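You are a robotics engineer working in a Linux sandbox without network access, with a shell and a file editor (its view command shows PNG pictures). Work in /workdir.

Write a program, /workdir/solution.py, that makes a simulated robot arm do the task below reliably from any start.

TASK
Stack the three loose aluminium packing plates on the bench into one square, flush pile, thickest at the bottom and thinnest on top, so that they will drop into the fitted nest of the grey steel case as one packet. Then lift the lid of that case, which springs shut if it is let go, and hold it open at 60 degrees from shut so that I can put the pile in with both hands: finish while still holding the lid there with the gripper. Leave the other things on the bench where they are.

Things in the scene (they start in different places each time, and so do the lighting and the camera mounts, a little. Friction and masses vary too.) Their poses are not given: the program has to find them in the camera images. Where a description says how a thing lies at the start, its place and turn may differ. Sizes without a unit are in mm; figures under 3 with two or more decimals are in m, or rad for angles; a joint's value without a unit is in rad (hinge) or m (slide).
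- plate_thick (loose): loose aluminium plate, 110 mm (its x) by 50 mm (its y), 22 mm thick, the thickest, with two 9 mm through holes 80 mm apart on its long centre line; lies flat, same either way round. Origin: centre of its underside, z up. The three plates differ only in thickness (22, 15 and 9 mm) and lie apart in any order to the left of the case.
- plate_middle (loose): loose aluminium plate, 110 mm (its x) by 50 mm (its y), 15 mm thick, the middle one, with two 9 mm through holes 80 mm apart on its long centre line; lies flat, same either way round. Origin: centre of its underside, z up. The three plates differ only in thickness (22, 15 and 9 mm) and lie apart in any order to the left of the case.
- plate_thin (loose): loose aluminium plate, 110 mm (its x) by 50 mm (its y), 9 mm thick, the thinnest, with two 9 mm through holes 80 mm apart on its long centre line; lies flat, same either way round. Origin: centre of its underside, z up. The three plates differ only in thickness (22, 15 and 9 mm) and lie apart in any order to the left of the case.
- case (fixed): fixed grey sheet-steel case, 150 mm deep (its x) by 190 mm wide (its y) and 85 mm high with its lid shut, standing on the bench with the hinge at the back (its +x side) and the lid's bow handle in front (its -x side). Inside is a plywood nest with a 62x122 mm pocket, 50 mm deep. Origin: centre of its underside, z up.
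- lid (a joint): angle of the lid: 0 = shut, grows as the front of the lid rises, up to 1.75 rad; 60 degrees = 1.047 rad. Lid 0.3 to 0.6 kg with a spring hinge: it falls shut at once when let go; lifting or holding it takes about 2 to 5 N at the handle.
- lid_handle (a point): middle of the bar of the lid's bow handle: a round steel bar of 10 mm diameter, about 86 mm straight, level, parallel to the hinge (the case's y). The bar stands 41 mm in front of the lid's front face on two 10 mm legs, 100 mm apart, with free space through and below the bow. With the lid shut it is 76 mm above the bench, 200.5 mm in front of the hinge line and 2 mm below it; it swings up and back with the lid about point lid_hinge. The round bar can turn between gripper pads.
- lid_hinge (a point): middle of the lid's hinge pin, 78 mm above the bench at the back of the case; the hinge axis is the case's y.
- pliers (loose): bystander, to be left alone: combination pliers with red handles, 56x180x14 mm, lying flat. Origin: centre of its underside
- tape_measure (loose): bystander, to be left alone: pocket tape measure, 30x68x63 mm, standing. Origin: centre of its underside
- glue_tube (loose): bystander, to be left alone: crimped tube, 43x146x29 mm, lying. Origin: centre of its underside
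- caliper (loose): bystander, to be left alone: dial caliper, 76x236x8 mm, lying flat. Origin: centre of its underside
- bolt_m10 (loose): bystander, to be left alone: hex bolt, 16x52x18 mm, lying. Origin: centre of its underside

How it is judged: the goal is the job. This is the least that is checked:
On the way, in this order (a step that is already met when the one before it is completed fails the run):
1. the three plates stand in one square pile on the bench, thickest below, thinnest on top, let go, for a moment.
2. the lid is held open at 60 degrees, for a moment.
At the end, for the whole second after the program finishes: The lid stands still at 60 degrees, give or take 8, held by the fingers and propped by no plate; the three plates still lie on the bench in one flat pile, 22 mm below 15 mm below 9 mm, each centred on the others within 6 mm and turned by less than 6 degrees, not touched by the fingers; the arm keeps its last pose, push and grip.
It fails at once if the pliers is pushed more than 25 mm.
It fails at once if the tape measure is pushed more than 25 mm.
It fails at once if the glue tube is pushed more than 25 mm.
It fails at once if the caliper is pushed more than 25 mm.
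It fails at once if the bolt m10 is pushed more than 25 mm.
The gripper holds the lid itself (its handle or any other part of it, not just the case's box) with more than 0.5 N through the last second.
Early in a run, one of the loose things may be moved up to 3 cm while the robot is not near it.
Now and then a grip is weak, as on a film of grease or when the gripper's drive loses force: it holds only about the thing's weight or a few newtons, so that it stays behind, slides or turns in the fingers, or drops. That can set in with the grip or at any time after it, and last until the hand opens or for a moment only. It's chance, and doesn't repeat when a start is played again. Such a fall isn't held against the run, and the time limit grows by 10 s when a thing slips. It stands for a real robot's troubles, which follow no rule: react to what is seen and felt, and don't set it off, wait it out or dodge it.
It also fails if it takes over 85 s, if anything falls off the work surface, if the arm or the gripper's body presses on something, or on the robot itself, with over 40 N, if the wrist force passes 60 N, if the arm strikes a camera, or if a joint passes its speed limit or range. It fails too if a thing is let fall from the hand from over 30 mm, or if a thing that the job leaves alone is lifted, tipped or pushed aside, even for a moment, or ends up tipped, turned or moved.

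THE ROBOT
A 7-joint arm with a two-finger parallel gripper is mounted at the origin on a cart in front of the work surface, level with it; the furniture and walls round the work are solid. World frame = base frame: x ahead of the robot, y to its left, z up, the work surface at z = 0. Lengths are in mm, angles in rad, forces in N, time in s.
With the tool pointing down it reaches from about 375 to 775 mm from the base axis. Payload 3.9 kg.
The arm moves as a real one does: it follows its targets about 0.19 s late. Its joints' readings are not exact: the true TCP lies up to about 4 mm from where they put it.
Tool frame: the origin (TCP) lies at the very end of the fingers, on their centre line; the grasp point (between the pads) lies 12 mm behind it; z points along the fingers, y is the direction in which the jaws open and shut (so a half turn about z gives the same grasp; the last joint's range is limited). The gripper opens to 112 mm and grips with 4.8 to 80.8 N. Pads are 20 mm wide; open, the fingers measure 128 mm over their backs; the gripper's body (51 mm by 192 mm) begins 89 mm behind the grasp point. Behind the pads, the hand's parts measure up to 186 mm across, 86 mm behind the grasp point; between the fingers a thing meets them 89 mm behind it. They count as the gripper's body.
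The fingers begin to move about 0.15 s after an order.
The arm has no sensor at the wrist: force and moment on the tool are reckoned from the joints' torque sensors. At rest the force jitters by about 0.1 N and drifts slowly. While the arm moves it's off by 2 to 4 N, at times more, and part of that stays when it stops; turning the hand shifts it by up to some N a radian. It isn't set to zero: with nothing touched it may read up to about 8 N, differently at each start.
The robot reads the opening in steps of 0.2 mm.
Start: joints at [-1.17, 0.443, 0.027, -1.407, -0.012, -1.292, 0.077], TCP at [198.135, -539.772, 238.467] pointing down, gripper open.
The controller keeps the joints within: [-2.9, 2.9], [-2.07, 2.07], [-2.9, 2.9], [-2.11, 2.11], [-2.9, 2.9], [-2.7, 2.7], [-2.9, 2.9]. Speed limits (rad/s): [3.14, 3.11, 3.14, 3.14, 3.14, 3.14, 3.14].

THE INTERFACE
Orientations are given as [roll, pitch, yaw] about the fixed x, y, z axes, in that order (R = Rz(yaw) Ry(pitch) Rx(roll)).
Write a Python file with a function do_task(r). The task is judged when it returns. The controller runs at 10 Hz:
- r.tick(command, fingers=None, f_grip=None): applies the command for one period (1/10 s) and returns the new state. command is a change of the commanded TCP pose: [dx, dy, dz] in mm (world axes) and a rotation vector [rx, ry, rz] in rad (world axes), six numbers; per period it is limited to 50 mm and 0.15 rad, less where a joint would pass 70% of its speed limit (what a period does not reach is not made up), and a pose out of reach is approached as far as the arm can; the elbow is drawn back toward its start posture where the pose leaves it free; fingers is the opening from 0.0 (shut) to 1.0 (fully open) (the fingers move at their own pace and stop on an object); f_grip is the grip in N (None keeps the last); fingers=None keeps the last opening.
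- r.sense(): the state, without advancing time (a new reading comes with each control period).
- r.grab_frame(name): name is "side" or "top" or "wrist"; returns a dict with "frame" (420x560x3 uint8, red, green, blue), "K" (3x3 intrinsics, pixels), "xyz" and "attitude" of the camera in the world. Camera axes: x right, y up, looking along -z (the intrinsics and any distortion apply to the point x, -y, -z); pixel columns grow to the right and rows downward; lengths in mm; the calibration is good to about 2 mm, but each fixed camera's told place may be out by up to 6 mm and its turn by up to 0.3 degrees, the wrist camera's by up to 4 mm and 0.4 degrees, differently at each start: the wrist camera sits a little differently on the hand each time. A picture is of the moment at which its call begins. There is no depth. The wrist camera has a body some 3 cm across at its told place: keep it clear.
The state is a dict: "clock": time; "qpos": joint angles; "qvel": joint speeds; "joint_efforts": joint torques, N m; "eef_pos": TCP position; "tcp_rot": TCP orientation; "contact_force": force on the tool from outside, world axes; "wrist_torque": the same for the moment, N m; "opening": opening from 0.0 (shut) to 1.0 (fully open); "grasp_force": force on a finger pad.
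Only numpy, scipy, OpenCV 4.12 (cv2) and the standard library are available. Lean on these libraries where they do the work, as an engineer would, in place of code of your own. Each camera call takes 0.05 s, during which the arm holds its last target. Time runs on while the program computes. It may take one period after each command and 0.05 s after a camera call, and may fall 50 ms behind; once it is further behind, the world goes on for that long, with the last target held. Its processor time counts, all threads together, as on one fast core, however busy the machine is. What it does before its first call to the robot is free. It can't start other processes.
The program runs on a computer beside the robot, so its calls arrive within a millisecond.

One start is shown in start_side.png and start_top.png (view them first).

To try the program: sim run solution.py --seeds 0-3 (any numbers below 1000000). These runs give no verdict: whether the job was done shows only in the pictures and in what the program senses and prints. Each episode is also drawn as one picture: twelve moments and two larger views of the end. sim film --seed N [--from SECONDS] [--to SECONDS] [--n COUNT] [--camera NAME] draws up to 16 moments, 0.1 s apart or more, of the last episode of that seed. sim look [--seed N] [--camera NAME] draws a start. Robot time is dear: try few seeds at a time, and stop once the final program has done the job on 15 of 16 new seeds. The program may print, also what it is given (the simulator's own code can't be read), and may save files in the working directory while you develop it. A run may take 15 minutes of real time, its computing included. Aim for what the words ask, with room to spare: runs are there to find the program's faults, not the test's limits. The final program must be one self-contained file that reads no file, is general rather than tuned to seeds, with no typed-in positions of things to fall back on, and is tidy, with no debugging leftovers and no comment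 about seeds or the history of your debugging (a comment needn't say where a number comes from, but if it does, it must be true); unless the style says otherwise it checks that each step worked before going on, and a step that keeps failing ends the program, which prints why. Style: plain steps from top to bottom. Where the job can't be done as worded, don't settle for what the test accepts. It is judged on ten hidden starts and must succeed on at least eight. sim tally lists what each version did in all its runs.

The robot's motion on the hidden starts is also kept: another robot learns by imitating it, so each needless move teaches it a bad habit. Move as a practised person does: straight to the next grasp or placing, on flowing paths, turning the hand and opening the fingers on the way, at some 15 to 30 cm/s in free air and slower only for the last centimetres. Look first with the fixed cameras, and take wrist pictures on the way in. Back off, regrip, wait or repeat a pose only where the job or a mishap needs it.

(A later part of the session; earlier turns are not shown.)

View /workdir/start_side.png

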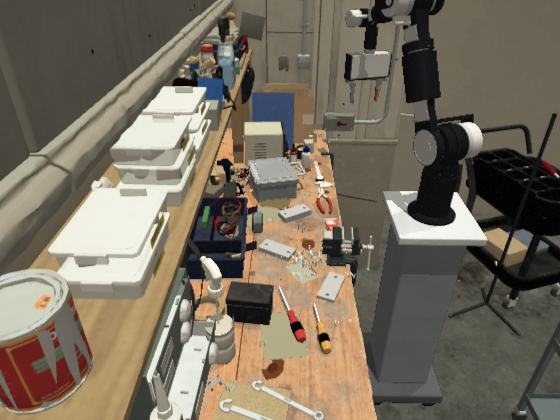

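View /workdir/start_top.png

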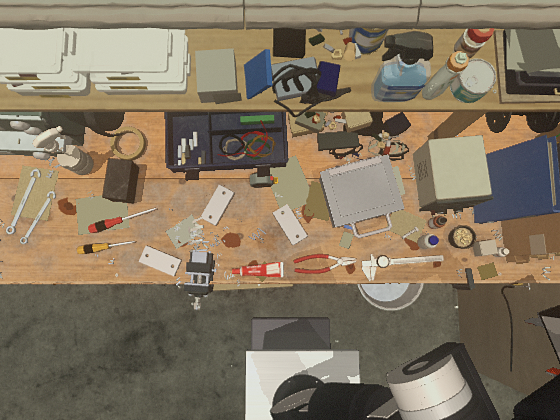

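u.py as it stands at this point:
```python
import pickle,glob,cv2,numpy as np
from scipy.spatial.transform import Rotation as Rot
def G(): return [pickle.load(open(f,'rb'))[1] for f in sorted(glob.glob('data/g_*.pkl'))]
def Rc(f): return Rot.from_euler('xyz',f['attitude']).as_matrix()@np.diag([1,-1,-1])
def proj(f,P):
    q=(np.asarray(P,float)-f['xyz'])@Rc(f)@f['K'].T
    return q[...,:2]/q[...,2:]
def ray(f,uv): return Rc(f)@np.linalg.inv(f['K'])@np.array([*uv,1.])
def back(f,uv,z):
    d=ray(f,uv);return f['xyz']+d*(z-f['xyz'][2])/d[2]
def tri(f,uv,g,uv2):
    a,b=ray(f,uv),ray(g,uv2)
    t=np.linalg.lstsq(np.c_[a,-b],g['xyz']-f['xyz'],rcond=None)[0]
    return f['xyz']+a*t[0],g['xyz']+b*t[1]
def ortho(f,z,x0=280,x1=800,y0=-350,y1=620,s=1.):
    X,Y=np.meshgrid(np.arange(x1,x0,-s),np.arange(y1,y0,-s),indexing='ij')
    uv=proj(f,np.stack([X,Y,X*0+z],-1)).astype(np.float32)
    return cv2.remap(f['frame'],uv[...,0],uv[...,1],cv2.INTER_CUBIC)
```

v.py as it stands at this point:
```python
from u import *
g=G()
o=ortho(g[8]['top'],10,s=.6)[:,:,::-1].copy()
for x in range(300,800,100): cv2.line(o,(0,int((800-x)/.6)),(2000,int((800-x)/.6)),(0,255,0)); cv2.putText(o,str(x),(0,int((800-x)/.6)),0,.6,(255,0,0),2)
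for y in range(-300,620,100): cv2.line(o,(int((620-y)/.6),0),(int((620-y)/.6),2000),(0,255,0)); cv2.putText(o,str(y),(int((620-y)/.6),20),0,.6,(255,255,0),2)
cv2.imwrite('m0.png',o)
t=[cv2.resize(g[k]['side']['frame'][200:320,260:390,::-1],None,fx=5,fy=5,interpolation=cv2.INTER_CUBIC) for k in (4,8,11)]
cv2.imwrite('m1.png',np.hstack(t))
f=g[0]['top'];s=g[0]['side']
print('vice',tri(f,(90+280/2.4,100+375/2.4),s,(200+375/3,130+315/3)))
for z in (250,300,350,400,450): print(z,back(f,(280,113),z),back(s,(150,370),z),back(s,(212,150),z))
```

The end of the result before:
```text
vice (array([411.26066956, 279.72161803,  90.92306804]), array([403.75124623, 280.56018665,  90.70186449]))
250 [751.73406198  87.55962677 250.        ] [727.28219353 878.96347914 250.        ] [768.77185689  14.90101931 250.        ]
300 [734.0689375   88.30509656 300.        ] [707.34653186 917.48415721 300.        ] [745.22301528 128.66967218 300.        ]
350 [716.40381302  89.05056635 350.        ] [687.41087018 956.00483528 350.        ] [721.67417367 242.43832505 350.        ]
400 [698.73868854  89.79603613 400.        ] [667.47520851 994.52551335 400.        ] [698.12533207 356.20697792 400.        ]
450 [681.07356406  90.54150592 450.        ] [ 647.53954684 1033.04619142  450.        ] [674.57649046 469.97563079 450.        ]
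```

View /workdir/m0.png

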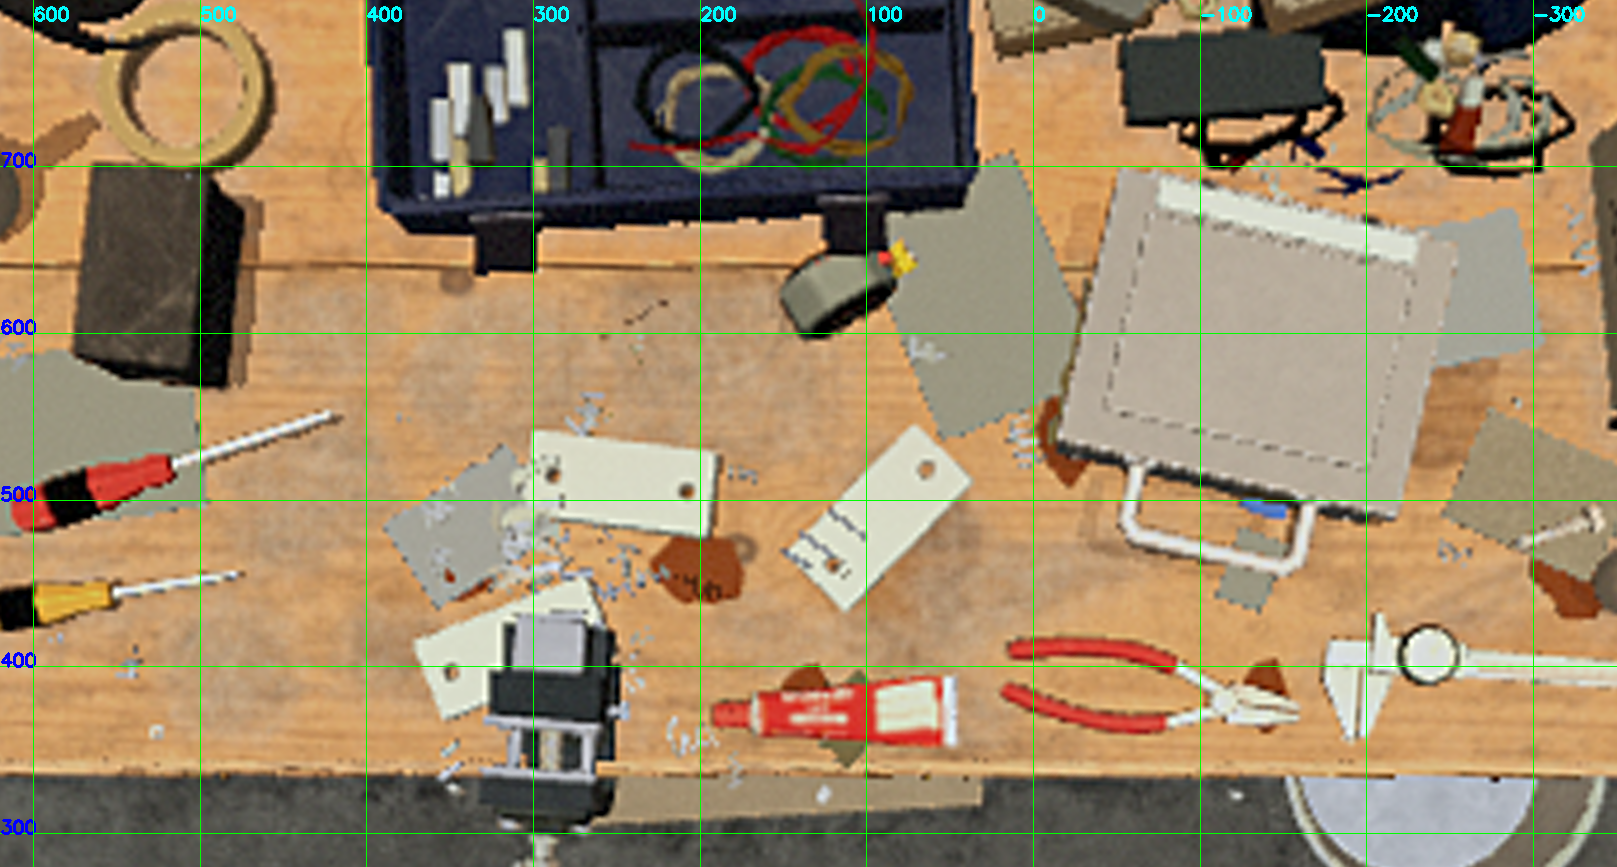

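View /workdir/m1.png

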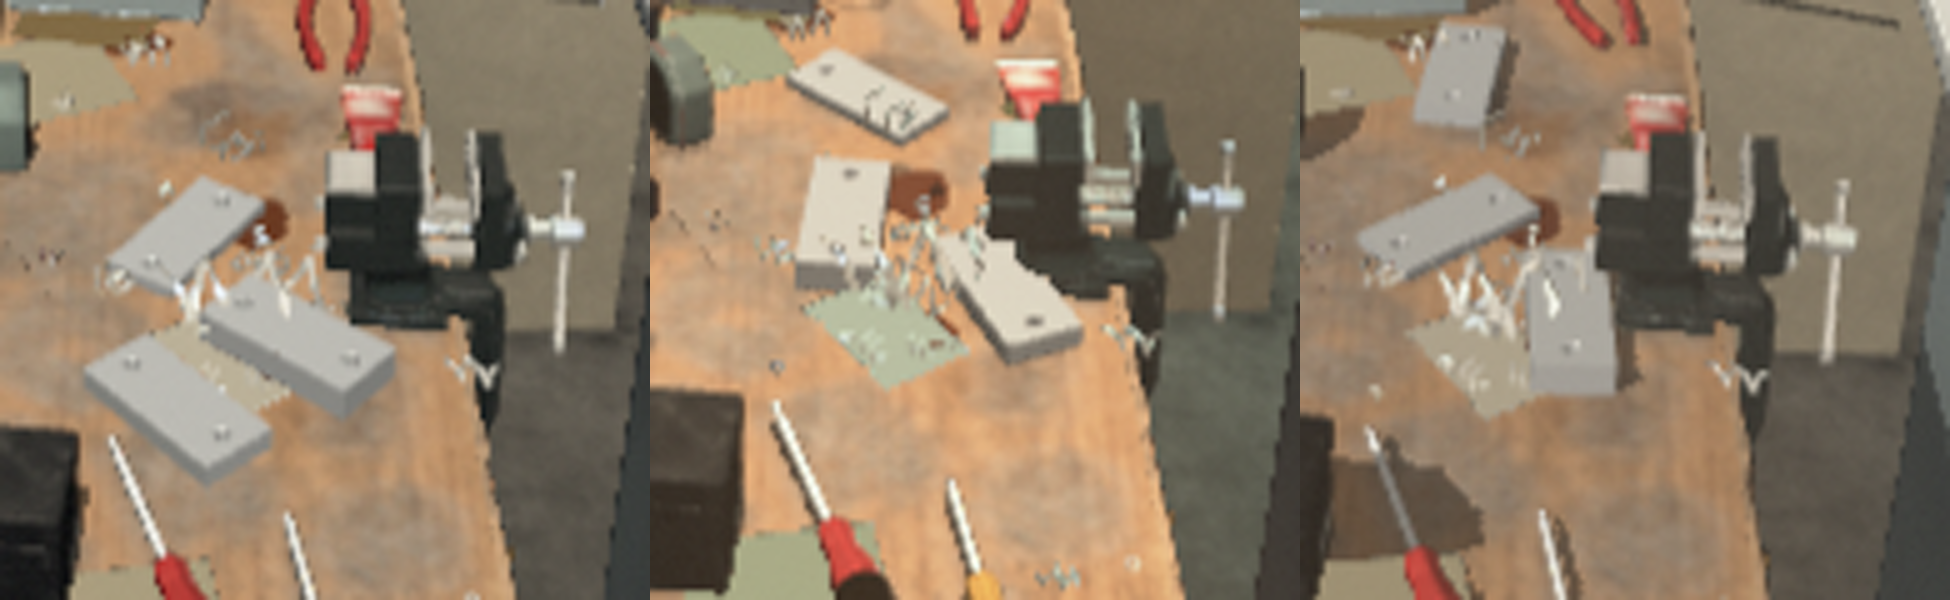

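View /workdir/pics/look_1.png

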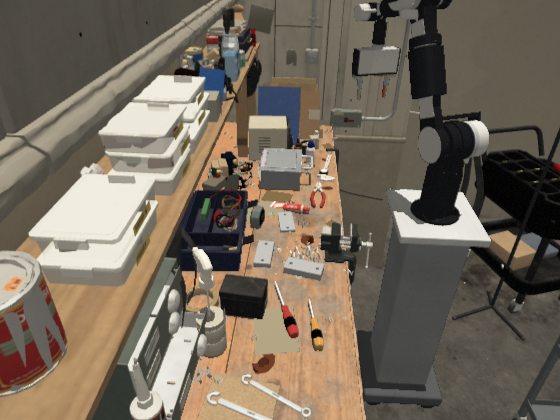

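```bash
cd /workdir; cat > ex.py <<'E'
import numpy as np, pickle, time
from scipy.spatial.transform import Rotation as Rot
def do_task(r):
    log=[];fr=[]
    s=r.sense(); P=s['eef_pos'].copy(); R=Rot.from_euler('xyz',s['tcp_rot'])
    def down(y,t=0): return Rot.from_euler('y',-t)*Rot.from_euler('xyz',[np.pi,0,y])
    def go(p,Rn,T,snap=0,f=None,stop=None):
        nonlocal P,R,s
        p0,R0=P.copy(),R; rv=(Rn*R0.inv()).as_rotvec(); n=int(T*10); f0=s['contact_force']
        for i in range(1,n+1):
            u=i/n; u=u*u*(3-2*u) if not stop else u
            pn=p0+(np.array(p)-p0)*u; Q=Rot.from_rotvec(rv*u)*R0
            s=r.tick([*(pn-P),*(Q*R.inv()).as_rotvec()],fingers=f); P,R=pn,Q
            log.append((P.copy(),R.as_rotvec(),s))
            if snap and i%snap==0: fr.append((r.sense(),r.grab_frame('wrist')))
            if stop and s['contact_force'][2]-f0[2]>stop: print('stop',P,s['eef_pos'],s['clock']);break
    def hold(T=.6,f=None): go(P,R,T,0,f); fr.append((r.sense(),r.grab_frame('wrist')))
    fr.append((s,r.grab_frame('wrist')))
    go([420,-120,240],down(-1.4),2.2,4); hold()
    go([450,250,180],down(0),2,4); hold(1,.65)
    go([480,230,80],down(1.2),1.6,4); hold()
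    go([570,330,15],down(0.),1.8); hold(1.2,0.45)
    go([570,330,-8],down(0.),2.3,stop=15); hold()
    go([570,330,140],down(0.),1,f=0); go([400,280,130],down(0),1.2); hold()
    go([400,280,60],down(0),3,stop=8); hold()
    go([400,280,180],down(0),1,f=1)
    go([450,-100,160],down(-1.57,.5),2.5,5); hold()
    go([400,-100,130],down(-1.57,.5),1); hold()
    go([520,-100,280],down(-1.57,.5),1.5); hold()
    go([520,0,250],Rot.from_euler('x',.4)*down(-.5,-.2),1.5); hold()
    pickle.dump((log,fr),open('data/ex.pkl','wb'))
E
sim run ex.py --seeds 8; ls pics
```

```text
seed 8: stopped at 14.45 s: the force at the wrist passed 60 N (14.45 s)
  peaks (forces smoothed over 0.04 s; joint_speed as a share of its limit): {'wrist_N': 60.24, 'joint_speed': 0.33}
  printed:
    stop [570. 330.  -3.] [570.12351259 329.67493674   1.53795724] 13.75
seed 8 drawn, picture: /workdir/pics/film_13_8.png
1 run
film_13_8.png
look_1.png
```

```bash
cd /workdir; python3 - <<'E'
s=open('ex.py').read()
s=s.replace("go([570,330,-8],down(0.),2.3,stop=15); hold()","go([570,330,7],down(0.),.6); hold(); go([570,330,-5],down(0.),3,stop=6); go(s['eef_pos'],R,.1); hold()")
s=s.replace("go([400,280,60],down(0),3,stop=8); hold()","go([400,280,105],down(0),1);go([400,280,75],down(0),3,stop=6)")
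s=s.replace("fr.append((r.sense(),r.grab_frame('wrist')))\n    fr","fr.append((r.sense(),r.grab_frame('wrist')))\n    fr")
s=s.replace("    go([570,330,140]","    pickle.dump((log,fr),open('data/ex.pkl','wb'))\n    go([570,330,140]")
open('ex.py','w').write(s)
E
sim run ex.py --seeds 8
cat > v.py <<'E'
from u import *
np.set_printoptions(precision=2,suppress=True,linewidth=200)
log,fr=pickle.load(open('data/ex.pkl','rb'))
for P,rv,s in log[:215]: print(round(s['clock'],2),P,s['eef_pos']-P,s['contact_force'],round(s['opening'],3),round(s['grasp_force'],1))
t=[f['frame'][:,:,::-1] for s,f in fr]
print(len(t))
t=t[3:23]
cv2.imwrite('m0.png',np.vstack([np.hstack(t[i:i+4]) for i in range(0,20,4)]))
E
python3 v.py
```

View /workdir/m0.png

```text
seed 8: ran (34.35 s)
  peaks (forces smoothed over 0.04 s; joint_speed as a share of its limit): {'wrist_N': 28.86, 'joint_speed': 0.55}
  printed:
    stop [570.  330.   -0.6] [570.09608808 329.70820414   1.64187831] 15.1
seed 8 drawn, picture: /workdir/pics/film_14_8.png
1 run
0.15 [ 199.4  -536.92  237.85] [-1.33 -2.51 -0.01] [-0.58 -1.27  2.03] 1.0 0.0
0.25 [ 203.24 -529.67  237.89] [-5.2  -9.56 -0.2 ] [-1.09 -1.71  2.63] 1.0 0.0
0.35 [ 209.32 -518.17  237.95] [ -9.64 -16.74  -1.51] [ 0.26 -0.77  2.36] 1.0 0.0
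0.45 [ 217.41 -502.88  238.03] [-12.85 -23.92  -1.39] [0.79 1.68 0.29] 1.0 0.0
0.6 [ 227.25 -484.29  238.12] [-13.25 -25.67   0.32] [ 0.41 -0.75  1.48] 1.0 0.0
0.7 [ 238.58 -462.86  238.23] [-17.79 -34.54   0.48] [ 1.43 -1.14  1.49] 1.0 0.0
0.8 [ 251.17 -439.07  238.36] [-21.13 -40.94   0.38] [-1.17 -1.65  2.59] 1.0 0.0
0.9 [ 264.76 -413.39  238.49] [-23.34 -45.69   0.5 ] [-0.82 -0.62  1.05] 1.0 0.0
1.05 [ 279.1  -386.29  238.63] [-20.78 -40.53   1.16] [-0.33 -0.67  2.57] 1.0 0.0
1.15 [ 293.94 -358.24  238.77] [-25.92 -48.88   0.96] [-0.35 -0.31  1.29] 1.0 0.0
1.25 [ 309.03 -329.72  238.92] [-29.17 -53.41   0.75] [-0.95 -0.37  0.35] 1.0 0.0
1.35 [ 324.12 -301.2   239.07] [-29.31 -54.76   0.79] [-0.22  0.4   2.11] 1.0 0.0
1.5 [ 338.96 -273.15  239.21] [-23.13 -43.93   1.11] [-0.37  0.9   1.27] 1.0 0.0
1.6 [ 353.3  -246.05  239.35] [-25.91 -48.89   0.86] [1.08 0.28 2.62] 1.0 0.0
1.7 [ 366.89 -220.37  239.48] [-26.34 -49.8    0.7 ] [0.67 2.36 2.38] 1.0 0.0
1.8 [ 379.48 -196.58  239.61] [-25.16 -47.84   0.75] [-1.2   0.46  1.21] 1.0 0.0
1.95 [ 390.82 -175.15  239.72] [-18.64 -35.09   0.9 ] [-1.64  0.82  1.02] 1.0 0.0
2.05 [ 400.66 -156.56  239.81] [-19.44 -36.14   0.84] [-0.94  0.16  0.81] 1.0 0.0
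2.15 [ 408.74 -141.27  239.89] [-17.83 -33.01   0.75] [0.32 0.58 1.58] 1.0 0.0
2.25 [ 414.83 -129.77  239.95] [-15.62 -26.93   0.7 ] [0.47 0.91 0.9 ] 1.0 0.0
2.4 [ 418.67 -122.52  239.99] [-10.94 -14.27   0.98] [-0.7   0.01  0.98] 1.0 0.0
2.5 [ 420. -120.  240.] [-6.88 -9.65  2.31] [-0.39  1.47  2.66] 1.0 0.0
2.6 [ 420. -120.  240.] [-2.38 -4.14  2.1 ] [-1.52 -0.23  2.32] 1.0 0.0
2.7 [ 420. -120.  240.] [0.1  0.17 1.28] [-1.18 -0.65  2.55] 1.0 0.0
2.8 [ 420. -120.  240.] [0.6  0.95 0.81] [-0.81 -1.35  2.69] 1.0 0.0
2.9 [ 420. -120.  240.] [0.28 0.04 0.65] [-1.28 -0.96  1.81] 1.0 0.0
3.0 [ 420. -120.  240.] [ 0.12 -0.6   0.64] [-0.76 -1.3   1.67] 1.0 0.0
3.1 [ 420. -120.  240.] [ 0.06 -0.97  0.67] [-0.83 -0.74  1.83] 1.0 0.0
3.25 [ 420.22 -117.32  239.56] [-0.26 -4.08  1.15] [-0.43 -0.74  2.31] 1.0 0.0
3.35 [ 420.84 -109.64  238.32] [ -0.8  -10.09   2.22] [-0.27 -0.18  1.47] 1.0 0.0
3.45 [421.82 -97.52 236.35] [ -0.77 -17.88   4.18] [-1.52  0.28  1.69] 1.0 0.0
3.55 [423.12 -81.52 233.76] [ -1.37 -26.37   5.23] [-0.32 -0.52  1.81] 1.0 0.0
3.7 [424.69 -62.19 230.62] [ -2.54 -28.41   2.95] [1.24 0.71 1.6 ] 1.0 0.0
3.8 [426.48 -40.08 227.04] [ -2.86 -36.12   4.64] [ 1.11 -0.24  2.36] 1.0 0.0
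3.9 [428.45 -15.75 223.09] [ -3.05 -41.35   6.32] [-0.67  1.23  1.49] 1.0 0.0
4.0 [430.56  10.24 218.88] [ -3.3  -44.85   7.35] [ 0.69 -3.09  1.61] 1.0 0.0
4.15 [432.76  37.34 214.48] [ -2.88 -38.64   7.61] [ 1.27 -0.66  1.29] 1.0 0.0
4.25 [435.  65. 210.] [ -3.32 -46.46  10.62] [ 1.5  -0.73  1.62] 1.0 0.0
4.35 [437.24  92.66 205.51] [ -3.26 -49.84  12.26] [ 2.55 -1.42  1.61] 1.0 0.0
4.45 [439.44 119.76 201.12] [ -4.32 -50.64  11.8 ] [ 4.4  -1.    1.85] 1.0 0.0
4.6 [441.55 145.75 196.91] [ -6.44 -40.27   8.18] [ 1.9  -1.16  1.68] 1.0 0.0
4.7 [443.52 170.08 192.96] [ -6.69 -44.5    8.99] [3.62 1.15 2.6 ] 1.0 0.0
4.8 [445.31 192.19 189.38] [ -6.51 -43.91   9.05] [ 3.59 -0.05  2.22] 1.0 0.0
4.9 [446.88 211.52 186.24] [ -6.29 -40.32   8.48] [ 5.03 -2.11  2.87] 1.0 0.0
5.05 [448.18 227.52 183.65] [ -5.22 -27.37   6.25] [ 4.14 -0.32  2.47] 1.0 0.0
5.15 [449.16 239.64 181.68] [ -3.68 -25.73   5.8 ] [ 6.   -0.89  2.34] 1.0 0.0
5.25 [449.78 247.32 180.44] [ -2.23 -19.86   4.46] [6.27 0.09 2.26] 1.0 0.0
5.35 [450. 250. 180.] [ -1.29 -11.08   2.58] [ 4.86 -1.54  1.28] 1.0 0.0
5.5 [450. 250. 180.] [-1.2   0.21  0.85] [6.   1.92 2.58] 1.0 0.0
5.6 [450. 250. 180.] [-0.08  0.52  0.75] [5.78 1.45 1.41] 0.977 0.0
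5.7 [450. 250. 180.] [ 1.15 -0.62  0.93] [5.71 0.72 0.82] 0.88 0.0
5.8 [450. 250. 180.] [ 1.36 -0.77  0.97] [5.84 0.47 1.01] 0.77 0.0
5.9 [450. 250. 180.] [ 1.04 -0.46  0.85] [5.6  0.05 1.39] 0.672 0.0
6.0 [450. 250. 180.] [ 0.85 -0.26  0.77] [ 5.44 -0.61  1.76] 0.653 0.0
6.1 [450. 250. 180.] [ 0.47 -0.37  0.71] [ 5.61 -1.01  1.79] 0.651 0.0
6.2 [450. 250. 180.] [ 0.29 -0.38  0.66] [ 6.04 -1.23  1.57] 0.649 0.0
6.3 [450. 250. 180.] [ 0.23 -0.34  0.66] [ 6.03 -1.21  1.73] 0.649 0.0
6.4 [450. 250. 180.] [ 0.17 -0.35  0.65] [ 6.02 -1.12  1.53] 0.649 0.0
6.55 [450.34 249.78 178.88] [-0.2  -0.14  1.73] [ 6.04 -1.49  1.74] 0.649 0.0
6.65 [451.29 249.14 175.7 ] [-1.38  0.23  4.42] [ 5.55 -1.28  1.26] 0.649 0.0
6.75 [452.77 248.15 170.77] [-3.03  0.23  7.84] [ 5.93 -0.85  1.61] 0.649 0.0
6.85 [454.69 246.88 164.38] [-2.9   1.9  11.79] [ 6.45 -0.22  0.89] 0.649 0.0
7.0 [456.96 245.36 156.81] [-3.21  5.28 13.39] [5.69 1.32 2.28] 0.649 0.0
7.1 [459.49 243.67 148.36] [-4.64  6.09 16.56] [5.39 2.66 2.03] 0.649 0.0
7.2 [462.2  241.87 139.33] [-4.77  5.36 18.71] [6.12 0.14 1.52] 0.649 0.0
7.3 [465. 240. 130.] [-5.09  5.69 19.86] [5.85 1.2  0.58] 0.649 0.0
7.45 [467.8  238.13 120.67] [-4.44  4.98 16.83] [7.72 2.04 2.06] 0.649 0.0
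7.55 [470.51 236.33 111.64] [-4.71  5.36 18.76] [6.41 2.56 3.04] 0.649 0.0
7.65 [473.04 234.64 103.19] [-4.68  5.4  18.97] [7.65 3.98 2.24] 0.649 0.0
7.75 [475.31 233.12  95.62] [-4.37  5.12 17.93] [7.96 3.43 1.64] 0.649 0.0
7.9 [477.23 231.85  89.23] [-3.21  3.98 13.1 ] [7.83 3.34 1.65] 0.649 0.0
8.0 [478.71 230.86  84.3 ] [-2.85  3.91 12.57] [7.3  4.16 1.79] 0.649 0.0
8.1 [479.66 230.22  81.12] [-2.18  3.46 10.4 ] [5.57 3.28 3.29] 0.649 0.0
8.2 [480. 230.  80.] [-1.41  3.12  7.1 ] [7.71 3.46 1.44] 0.649 0.0
8.35 [480. 230.  80.] [-0.54  4.09  3.3 ] [7.92 5.57 1.28] 0.649 0.0
8.45 [480. 230.  80.] [0.49 1.08 2.02] [7.14 5.73 1.96] 0.649 0.0
8.55 [480. 230.  80.] [ 1.44 -1.87  1.43] [6.8  4.98 2.63] 0.649 0.0
8.65 [480. 230.  80.] [ 0.42 -2.34  0.68] [6.92 4.71 2.45] 0.649 0.0
8.75 [480. 230.  80.] [-1.08 -2.25 -0.09] [7.19 5.93 2.51] 0.649 0.0
8.85 [480. 230.  80.] [-1.94 -2.1  -0.49] [7.08 5.85 2.41] 0.649 0.0
9.0 [480.8  230.89  79.42] [-1.56 -1.95  0.68] [8.3  5.56 2.34] 0.649 0.0
9.1 [483.09 233.43  77.77] [-3.04 -3.6   2.37] [8.52 4.87 1.9 ] 0.649 0.0
9.2 [486.67 237.41  75.19] [-4.99 -6.    4.25] [7.21 4.06 2.07] 0.649 0.0
9.3 [491.36 242.62  71.8 ] [-6.89 -8.31  5.95] [6.74 5.94 1.92] 0.649 0.0
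9.4 [496.98 248.86  67.74] [ -8.62 -10.31   7.34] [7.47 4.99 1.64] 0.649 0.0
9.5 [503.33 255.93  63.15] [ -9.86 -11.84   8.55] [5.18 5.26 1.44] 0.649 0.0
9.6 [510.25 263.61  58.16] [-10.55 -12.88   9.49] [8.61 4.42 1.71] 0.649 0.0
9.7 [517.53 271.7   52.89] [-11.25 -13.75  10.19] [6.68 2.15 2.83] 0.649 0.0
9.8 [525.  280.   47.5] [-11.89 -14.46  10.63] [7.2  1.76 3.86] 0.649 0.0
9.9 [532.47 288.3   42.11] [-12.16 -14.8   10.8 ] [7.91 2.4  2.05] 0.649 0.0
10.0 [539.75 296.39  36.84] [-12.12 -14.69  10.66] [5.7  1.95 0.77] 0.649 0.0
10.1 [546.67 304.07  31.85] [-11.7  -14.23  10.31] [5.43 2.96 2.13] 0.649 0.0
10.2 [553.02 311.14  27.26] [-10.97 -13.32   9.67] [6.95 1.56 3.54] 0.649 0.0
10.3 [558.64 317.38  23.2 ] [ -9.85 -12.08   8.75] [6.9  0.25 0.66] 0.649 0.0
10.4 [563.33 322.59  19.81] [ -8.39 -10.39   7.57] [5.69 0.02 1.32] 0.649 0.0
10.5 [566.91 326.57  17.23] [-6.6  -8.35  6.13] [5.59 0.45 1.96] 0.649 0.0
10.6 [569.2  329.11  15.58] [-4.45 -5.9   4.42] [6.29 0.8  2.5 ] 0.649 0.0
10.7 [570. 330.  15.] [-1.96 -3.02  2.46] [5.4  0.18 1.65] 0.649 0.0
10.8 [570. 330.  15.] [-0.15 -0.9   0.9 ] [6.03 1.   1.3 ] 0.649 0.0
10.9 [570. 330.  15.] [ 0.22 -0.55  0.57] [ 6.63 -1.09  1.22] 0.626 0.0
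11.0 [570. 330.  15.] [ 0.21 -0.55  0.82] [ 6.27 -0.56  2.24] 0.529 0.0
11.1 [570. 330.  15.] [-0.58  0.71  0.55] [ 6.43 -0.49  1.23] 0.461 0.0
11.2 [570. 330.  15.] [-1.    2.01  0.13] [5.76 1.1  0.66] 0.45 0.0
11.3 [570. 330.  15.] [-0.42  1.58 -0.12] [5.79 0.94 0.62] 0.45 0.0
11.4 [570. 330.  15.] [ 0.28  0.94 -0.36] [5.89 0.83 0.14] 0.45 0.0
11.5 [570. 330.  15.] [ 0.76  0.54 -0.59] [ 5.41  0.85 -0.02] 0.45 0.0
11.6 [570. 330.  15.] [ 0.57  0.1  -1.14] [5.8  0.42 0.32] 0.45 0.0
11.7 [570. 330.  15.] [-0.12 -0.45 -1.52] [ 5.77 -0.03  0.44] 0.45 0.0
11.8 [570. 330.  15.] [-0.15 -0.51 -0.69] [ 5.79 -0.26  0.81] 0.45 0.0
11.9 [570. 330.  15.] [-0.1  -0.49  0.06] [ 5.43 -0.29  0.77] 0.45 0.0
12.05 [570.   330.    14.41] [-0.19 -0.48  1.11] [ 5.42 -0.7   0.76] 0.45 0.0
12.15 [570.   330.    12.93] [-0.38 -0.67  2.41] [ 4.93 -0.96  0.91] 0.45 0.0
12.25 [570. 330.  11.] [-0.79 -0.89  3.89] [ 5.88 -0.66  1.34] 0.45 0.0
12.35 [570.   330.     9.07] [-0.22 -0.5   5.21] [ 5.77 -0.54  2.42] 0.45 0.0
12.45 [570.   330.     7.59] [ 0.44 -0.05  6.11] [ 5.43 -0.93  2.33] 0.45 0.0
12.55 [570. 330.   7.] [0.95 0.26 6.14] [ 5.65 -0.89  2.18] 0.45 0.0
12.65 [570. 330.   7.] [1.21 0.41 5.31] [ 5.64 -0.85  2.76] 0.45 0.0
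12.75 [570. 330.   7.] [0.81 0.16 3.48] [ 6.87 -1.08  1.91] 0.45 0.0
12.85 [570. 330.   7.] [ 0.41 -0.1   2.04] [ 6.02 -0.32  1.57] 0.45 0.0
12.95 [570. 330.   7.] [ 0.22 -0.23  1.29] [6.18 0.53 1.31] 0.45 0.0
13.05 [570. 330.   7.] [ 0.14 -0.28  0.95] [6.5  0.26 1.09] 0.45 0.0
13.15 [570. 330.   7.] [ 0.09 -0.31  0.72] [6.21 0.43 1.08] 0.45 0.0
13.3 [570.  330.    6.6] [-0.01 -0.37  0.81] [6.66 0.41 0.59] 0.45 0.0
13.4 [570.  330.    6.2] [-0.02 -0.37  1.  ] [6.61 0.03 0.56] 0.45 0.0
13.5 [570.  330.    5.8] [ 0.02 -0.36  1.15] [6.57 0.01 0.73] 0.45 0.0
13.6 [570.  330.    5.4] [ 0.06 -0.31  1.34] [ 6.52 -0.01  1.01] 0.45 0.0
13.7 [570. 330.   5.] [ 0.12 -0.29  1.49] [6.43 0.48 1.04] 0.45 0.0
13.8 [570.  330.    4.6] [ 0.18 -0.29  1.64] [6.26 0.99 0.97] 0.45 0.0
13.9 [570.  330.    4.2] [ 0.21 -0.22  1.82] [6.33 1.   0.74] 0.45 0.0
14.0 [570.  330.    3.8] [ 0.26 -0.22  1.88] [6.5  1.11 0.52] 0.45 0.0
14.1 [570.  330.    3.4] [ 0.08 -0.32  1.4 ] [6.21 1.41 0.83] 0.45 0.0
14.2 [570. 330.   3.] [-0.01 -0.4   1.19] [6.22 0.86 0.7 ] 0.45 0.0
14.3 [570.  330.    2.6] [ 0.01 -0.37  1.22] [6.17 0.85 1.06] 0.45 0.0
14.4 [570.  330.    2.2] [ 0.05 -0.37  1.31] [6.76 0.6  0.71] 0.45 0.0
14.5 [570.  330.    1.8] [ 0.04 -0.32  1.34] [7.01 1.   0.95] 0.45 0.0
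14.6 [570.  330.    1.4] [ 0.07 -0.35  1.35] [6.94 1.18 0.74] 0.45 0.0
14.7 [570. 330.   1.] [ 0.08 -0.35  1.36] [6.96 0.73 0.87] 0.45 0.0
14.8 [570.  330.    0.6] [ 0.08 -0.31  1.39] [7.09 0.33 0.58] 0.45 0.0
14.9 [570.  330.    0.2] [ 0.06 -0.29  1.47] [5.82 0.42 3.84] 0.45 1.9
15.0 [570.  330.   -0.2] [ 0.1  -0.32  1.86] [ 4.05 -0.6   6.42] 0.45 3.1
15.1 [570.  330.   -0.6] [ 0.1  -0.29  2.24] [ 3.74 -0.63 10.87] 0.45 5.4
15.2 [570.1  329.71   1.64] [ 0.02 -0.01 -0.03] [ 2.2  -1.24 13.59] 0.45 6.6
15.3 [570.1  329.71   1.64] [ 0.04  0.01 -0.05] [ 0.52 -1.83 16.25] 0.45 7.9
15.4 [570.1  329.71   1.64] [ 0.06 -0.02 -0.09] [-1.35 -2.42 19.21] 0.45 9.5
15.5 [570.1  329.71   1.64] [ 0.05 -0.04 -0.1 ] [-2.21 -2.66 21.42] 0.45 10.5
15.6 [570.1  329.71   1.64] [ 0.04 -0.01 -0.11] [-2.21 -2.61 22.67] 0.45 11.2
15.7 [570.1  329.71   1.64] [ 0.06 -0.03 -0.1 ] [-2.63 -2.81 24.28] 0.45 12.0
15.8 [570.1  329.71   1.64] [ 0.06 -0.01 -0.11] [-3.05 -2.85 25.94] 0.45 12.8
15.95 [570.09 329.72   5.52] [ 0.08 -0.05 -3.98] [-2.21 -2.39 27.07] 0.45 13.3
16.05 [570.09 329.74  16.03] [  0.05   0.96 -14.42] [7.13 8.44 9.86] 0.427 4.7
16.15 [570.08 329.77  31.53] [ -1.54  -0.31 -28.08] [ 5.97 -0.84 -0.99] 0.33 0.0
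16.25 [570.06 329.81  50.34] [ -3.82  -3.11 -37.17] [ 4.66 -1.61  1.18] 0.22 0.1
16.35 [570.05 329.85  70.82] [ -2.26  -2.36 -39.4 ] [4.92 1.95 0.17] 0.108 0.0
16.45 [570.03 329.9   91.3 ] [ -0.97  -1.31 -39.55] [ 4.54 -0.28  2.38] 0.019 0.0
16.55 [570.02 329.94 110.11] [ -0.77  -1.08 -38.43] [6.58 0.98 1.61] 0.004 0.0
16.65 [570.01 329.97 125.61] [ -0.62  -0.92 -34.42] [ 6.4  -0.27  1.56] 0.004 0.0
16.75 [570.   329.99 136.13] [ -0.48  -0.78 -27.15] [4.77 1.33 1.75] 0.004 0.0
16.85 [570. 330. 140.] [ -0.29  -0.76 -16.55] [ 4.69 -1.06  2.09] 0.004 0.0
16.95 [566.66 329.02 139.8 ] [ 3.24  0.46 -6.66] [ 5.62 -0.41  1.31] 0.004 0.0
17.05 [557.41 326.3  139.26] [11.99  2.97 -1.26] [ 5.4  -0.05  1.26] 0.004 0.0
17.15 [543.44 322.19 138.44] [21.63  4.3   1.78] [6.26 1.4  2.11] 0.004 0.0
17.25 [525.93 317.04 137.41] [29.23  5.86  2.04] [6.89 0.44 1.58] 0.004 0.0
17.35 [506.05 311.19 136.24] [35.24  7.84  2.64] [7.39 0.76 1.08] 0.004 0.0
17.45 [485. 305. 135.] [39.24  9.18  3.22] [5.32 0.92 1.76] 0.004 0.0
17.55 [463.95 298.81 133.76] [40.98  9.93  3.56] [5.69 0.69 2.03] 0.004 0.0
17.65 [444.07 292.96 132.59] [40.44 10.02  3.8 ] [ 4.4  -0.34  2.24] 0.004 0.0
17.75 [426.56 287.81 131.56] [37.61  9.35  3.82] [5.06 0.11 0.31] 0.004 0.0
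17.85 [412.59 283.7  130.74] [32.52  7.99  3.7 ] [ 6.34 -0.58  2.03] 0.004 0.0
17.95 [403.34 280.98 130.2 ] [25.17  5.87  3.4 ] [5.11 0.84 1.67] 0.004 0.0
18.05 [400. 280. 130.] [15.6   3.07  2.97] [5.37 1.63 0.74] 0.004 0.0
18.15 [400. 280. 130.] [7.25 0.92 2.3 ] [5.18 0.3  1.65] 0.004 0.0
18.25 [400. 280. 130.] [ 3.23 -0.13  1.63] [6.78 0.03 0.96] 0.004 0.0
18.35 [400. 280. 130.] [ 1.52 -0.39  0.97] [7.09 0.8  0.53] 0.004 0.0
18.45 [400. 280. 130.] [ 0.74 -0.4   0.6 ] [7.51 0.53 0.66] 0.004 0.0
18.55 [400. 280. 130.] [ 0.37 -0.42  0.46] [7.4  0.41 1.01] 0.004 0.0
18.65 [400. 280. 130.] [ 0.23 -0.36  0.51] [7.38 0.17 0.78] 0.004 0.0
18.8 [400.  280.  129.3] [ 0.11 -0.33  1.26] [7.1  0.45 0.73] 0.004 0.0
18.9 [400.  280.  127.4] [ 0.32 -0.15  3.19] [6.88 0.59 0.95] 0.004 0.0
19.0 [400.  280.  124.6] [ 0.34 -0.08  5.56] [6.66 0.24 1.12] 0.004 0.0
19.1 [400.  280.  121.2] [0.61 0.12 8.28] [ 6.03 -0.07  1.18] 0.004 0.0
19.2 [400.  280.  117.5] [ 0.91  0.41 10.22] [5.73 0.34 1.36] 0.004 0.0
19.3 [400.  280.  113.8] [0.69 0.21 9.77] [5.52 0.47 1.89] 0.004 0.0
19.4 [400.  280.  110.4] [ 0.35 -0.06  8.44] [5.67 0.15 2.66] 0.004 0.0
19.5 [400.  280.  107.6] [ 0.19 -0.24  7.02] [5.23 1.5  2.17] 0.004 0.0
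19.6 [400.  280.  105.7] [ 0.08 -0.31  5.36] [6.1  1.49 2.  ] 0.004 0.0
19.7 [400. 280. 105.] [ 0.04 -0.37  3.39] [4.41 1.6  1.92] 0.004 0.0
19.8 [400. 280. 104.] [ 0.01 -0.36  2.69] [4.86 1.25 1.75] 0.004 0.0
19.9 [400. 280. 103.] [ 0.06 -0.33  2.6 ] [3.91 1.23 2.11] 0.004 0.0
20.0 [400. 280. 102.] [ 0.1  -0.29  2.59] [3.74 1.15 1.41] 0.004 0.0
20.1 [400. 280. 101.] [ 0.11 -0.31  2.57] [3.35 0.82 1.78] 0.004 0.0
20.2 [400. 280. 100.] [ 0.08 -0.31  2.54] [3.66 0.52 1.94] 0.004 0.0
20.3 [400. 280.  99.] [ 0.09 -0.3   2.53] [4.55 0.1  1.7 ] 0.004 0.0
20.4 [400. 280.  98.] [ 0.09 -0.35  2.49] [ 4.29 -1.08  1.61] 0.004 0.0
20.5 [400. 280.  97.] [ 0.09 -0.31  2.5 ] [ 3.94 -1.18  1.86] 0.004 0.0
20.6 [400. 280.  96.] [ 0.09 -0.34  2.47] [ 4.21 -0.69  1.23] 0.004 0.0
20.7 [400. 280.  95.] [ 0.07 -0.32  2.49] [4.08 0.25 1.15] 0.004 0.0
20.8 [400. 280.  94.] [ 0.06 -0.33  2.49] [ 3.85 -0.01  1.76] 0.004 0.0
20.9 [400. 280.  93.] [ 0.07 -0.32  2.49] [4.36 0.4  2.16] 0.004 0.0
21.0 [400. 280.  92.] [ 0.06 -0.33  2.49] [ 4.04 -0.01  2.32] 0.004 0.0
21.1 [400. 280.  91.] [ 0.06 -0.32  2.48] [3.88 0.01 2.38] 0.004 0.0
21.2 [400. 280.  90.] [ 0.06 -0.32  2.48] [ 3.93 -0.58  1.83] 0.004 0.0
21.3 [400. 280.  89.] [ 0.07 -0.31  2.5 ] [ 4.46 -0.67  1.73] 0.004 0.0
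21.4 [400. 280.  88.] [ 0.07 -0.33  2.49] [ 4.67 -0.51  1.65] 0.004 0.0
21.5 [400. 280.  87.] [ 0.07 -0.33  2.5 ] [ 5.14 -0.1   1.15] 0.004 0.0
21.6 [400. 280.  86.] [ 0.09 -0.33  2.49] [ 4.69 -0.71  0.76] 0.004 0.0
21.7 [400. 280.  85.] [ 0.09 -0.36  2.49] [ 4.19 -0.58  0.97] 0.004 0.0
21.8 [400. 280.  84.] [ 0.08 -0.33  2.5 ] [ 4.8  -0.28  1.83] 0.004 0.0
21.9 [400. 280.  83.] [ 0.08 -0.33  2.5 ] [ 4.16 -0.9   2.12] 0.004 0.0
22.0 [400. 280.  82.] [ 0.06 -0.36  2.49] [ 4.54 -0.84  2.29] 0.004 0.0
22.1 [400. 280.  81.] [ 0.06 -0.34  2.48] [ 3.91 -1.1   2.55] 0.004 0.0
22.2 [400. 280.  80.] [ 0.1  -0.33  2.52] [ 3.72 -1.69  3.04] 0.004 0.0
22.3 [400. 280.  79.] [ 0.07 -0.33  2.48] [ 3.55 -1.08  2.68] 0.004 0.0
22.4 [400. 280.  78.] [ 0.09 -0.33  2.5 ] [ 4.48 -0.54  1.91] 0.004 0.0
22.5 [400. 280.  77.] [ 0.05 -0.32  2.49] [ 4.86 -0.28  1.84] 0.004 0.0
22.6 [400. 280.  76.] [ 0.06 -0.31  2.51] [ 5.34 -0.14  2.  ] 0.004 0.0
31
```

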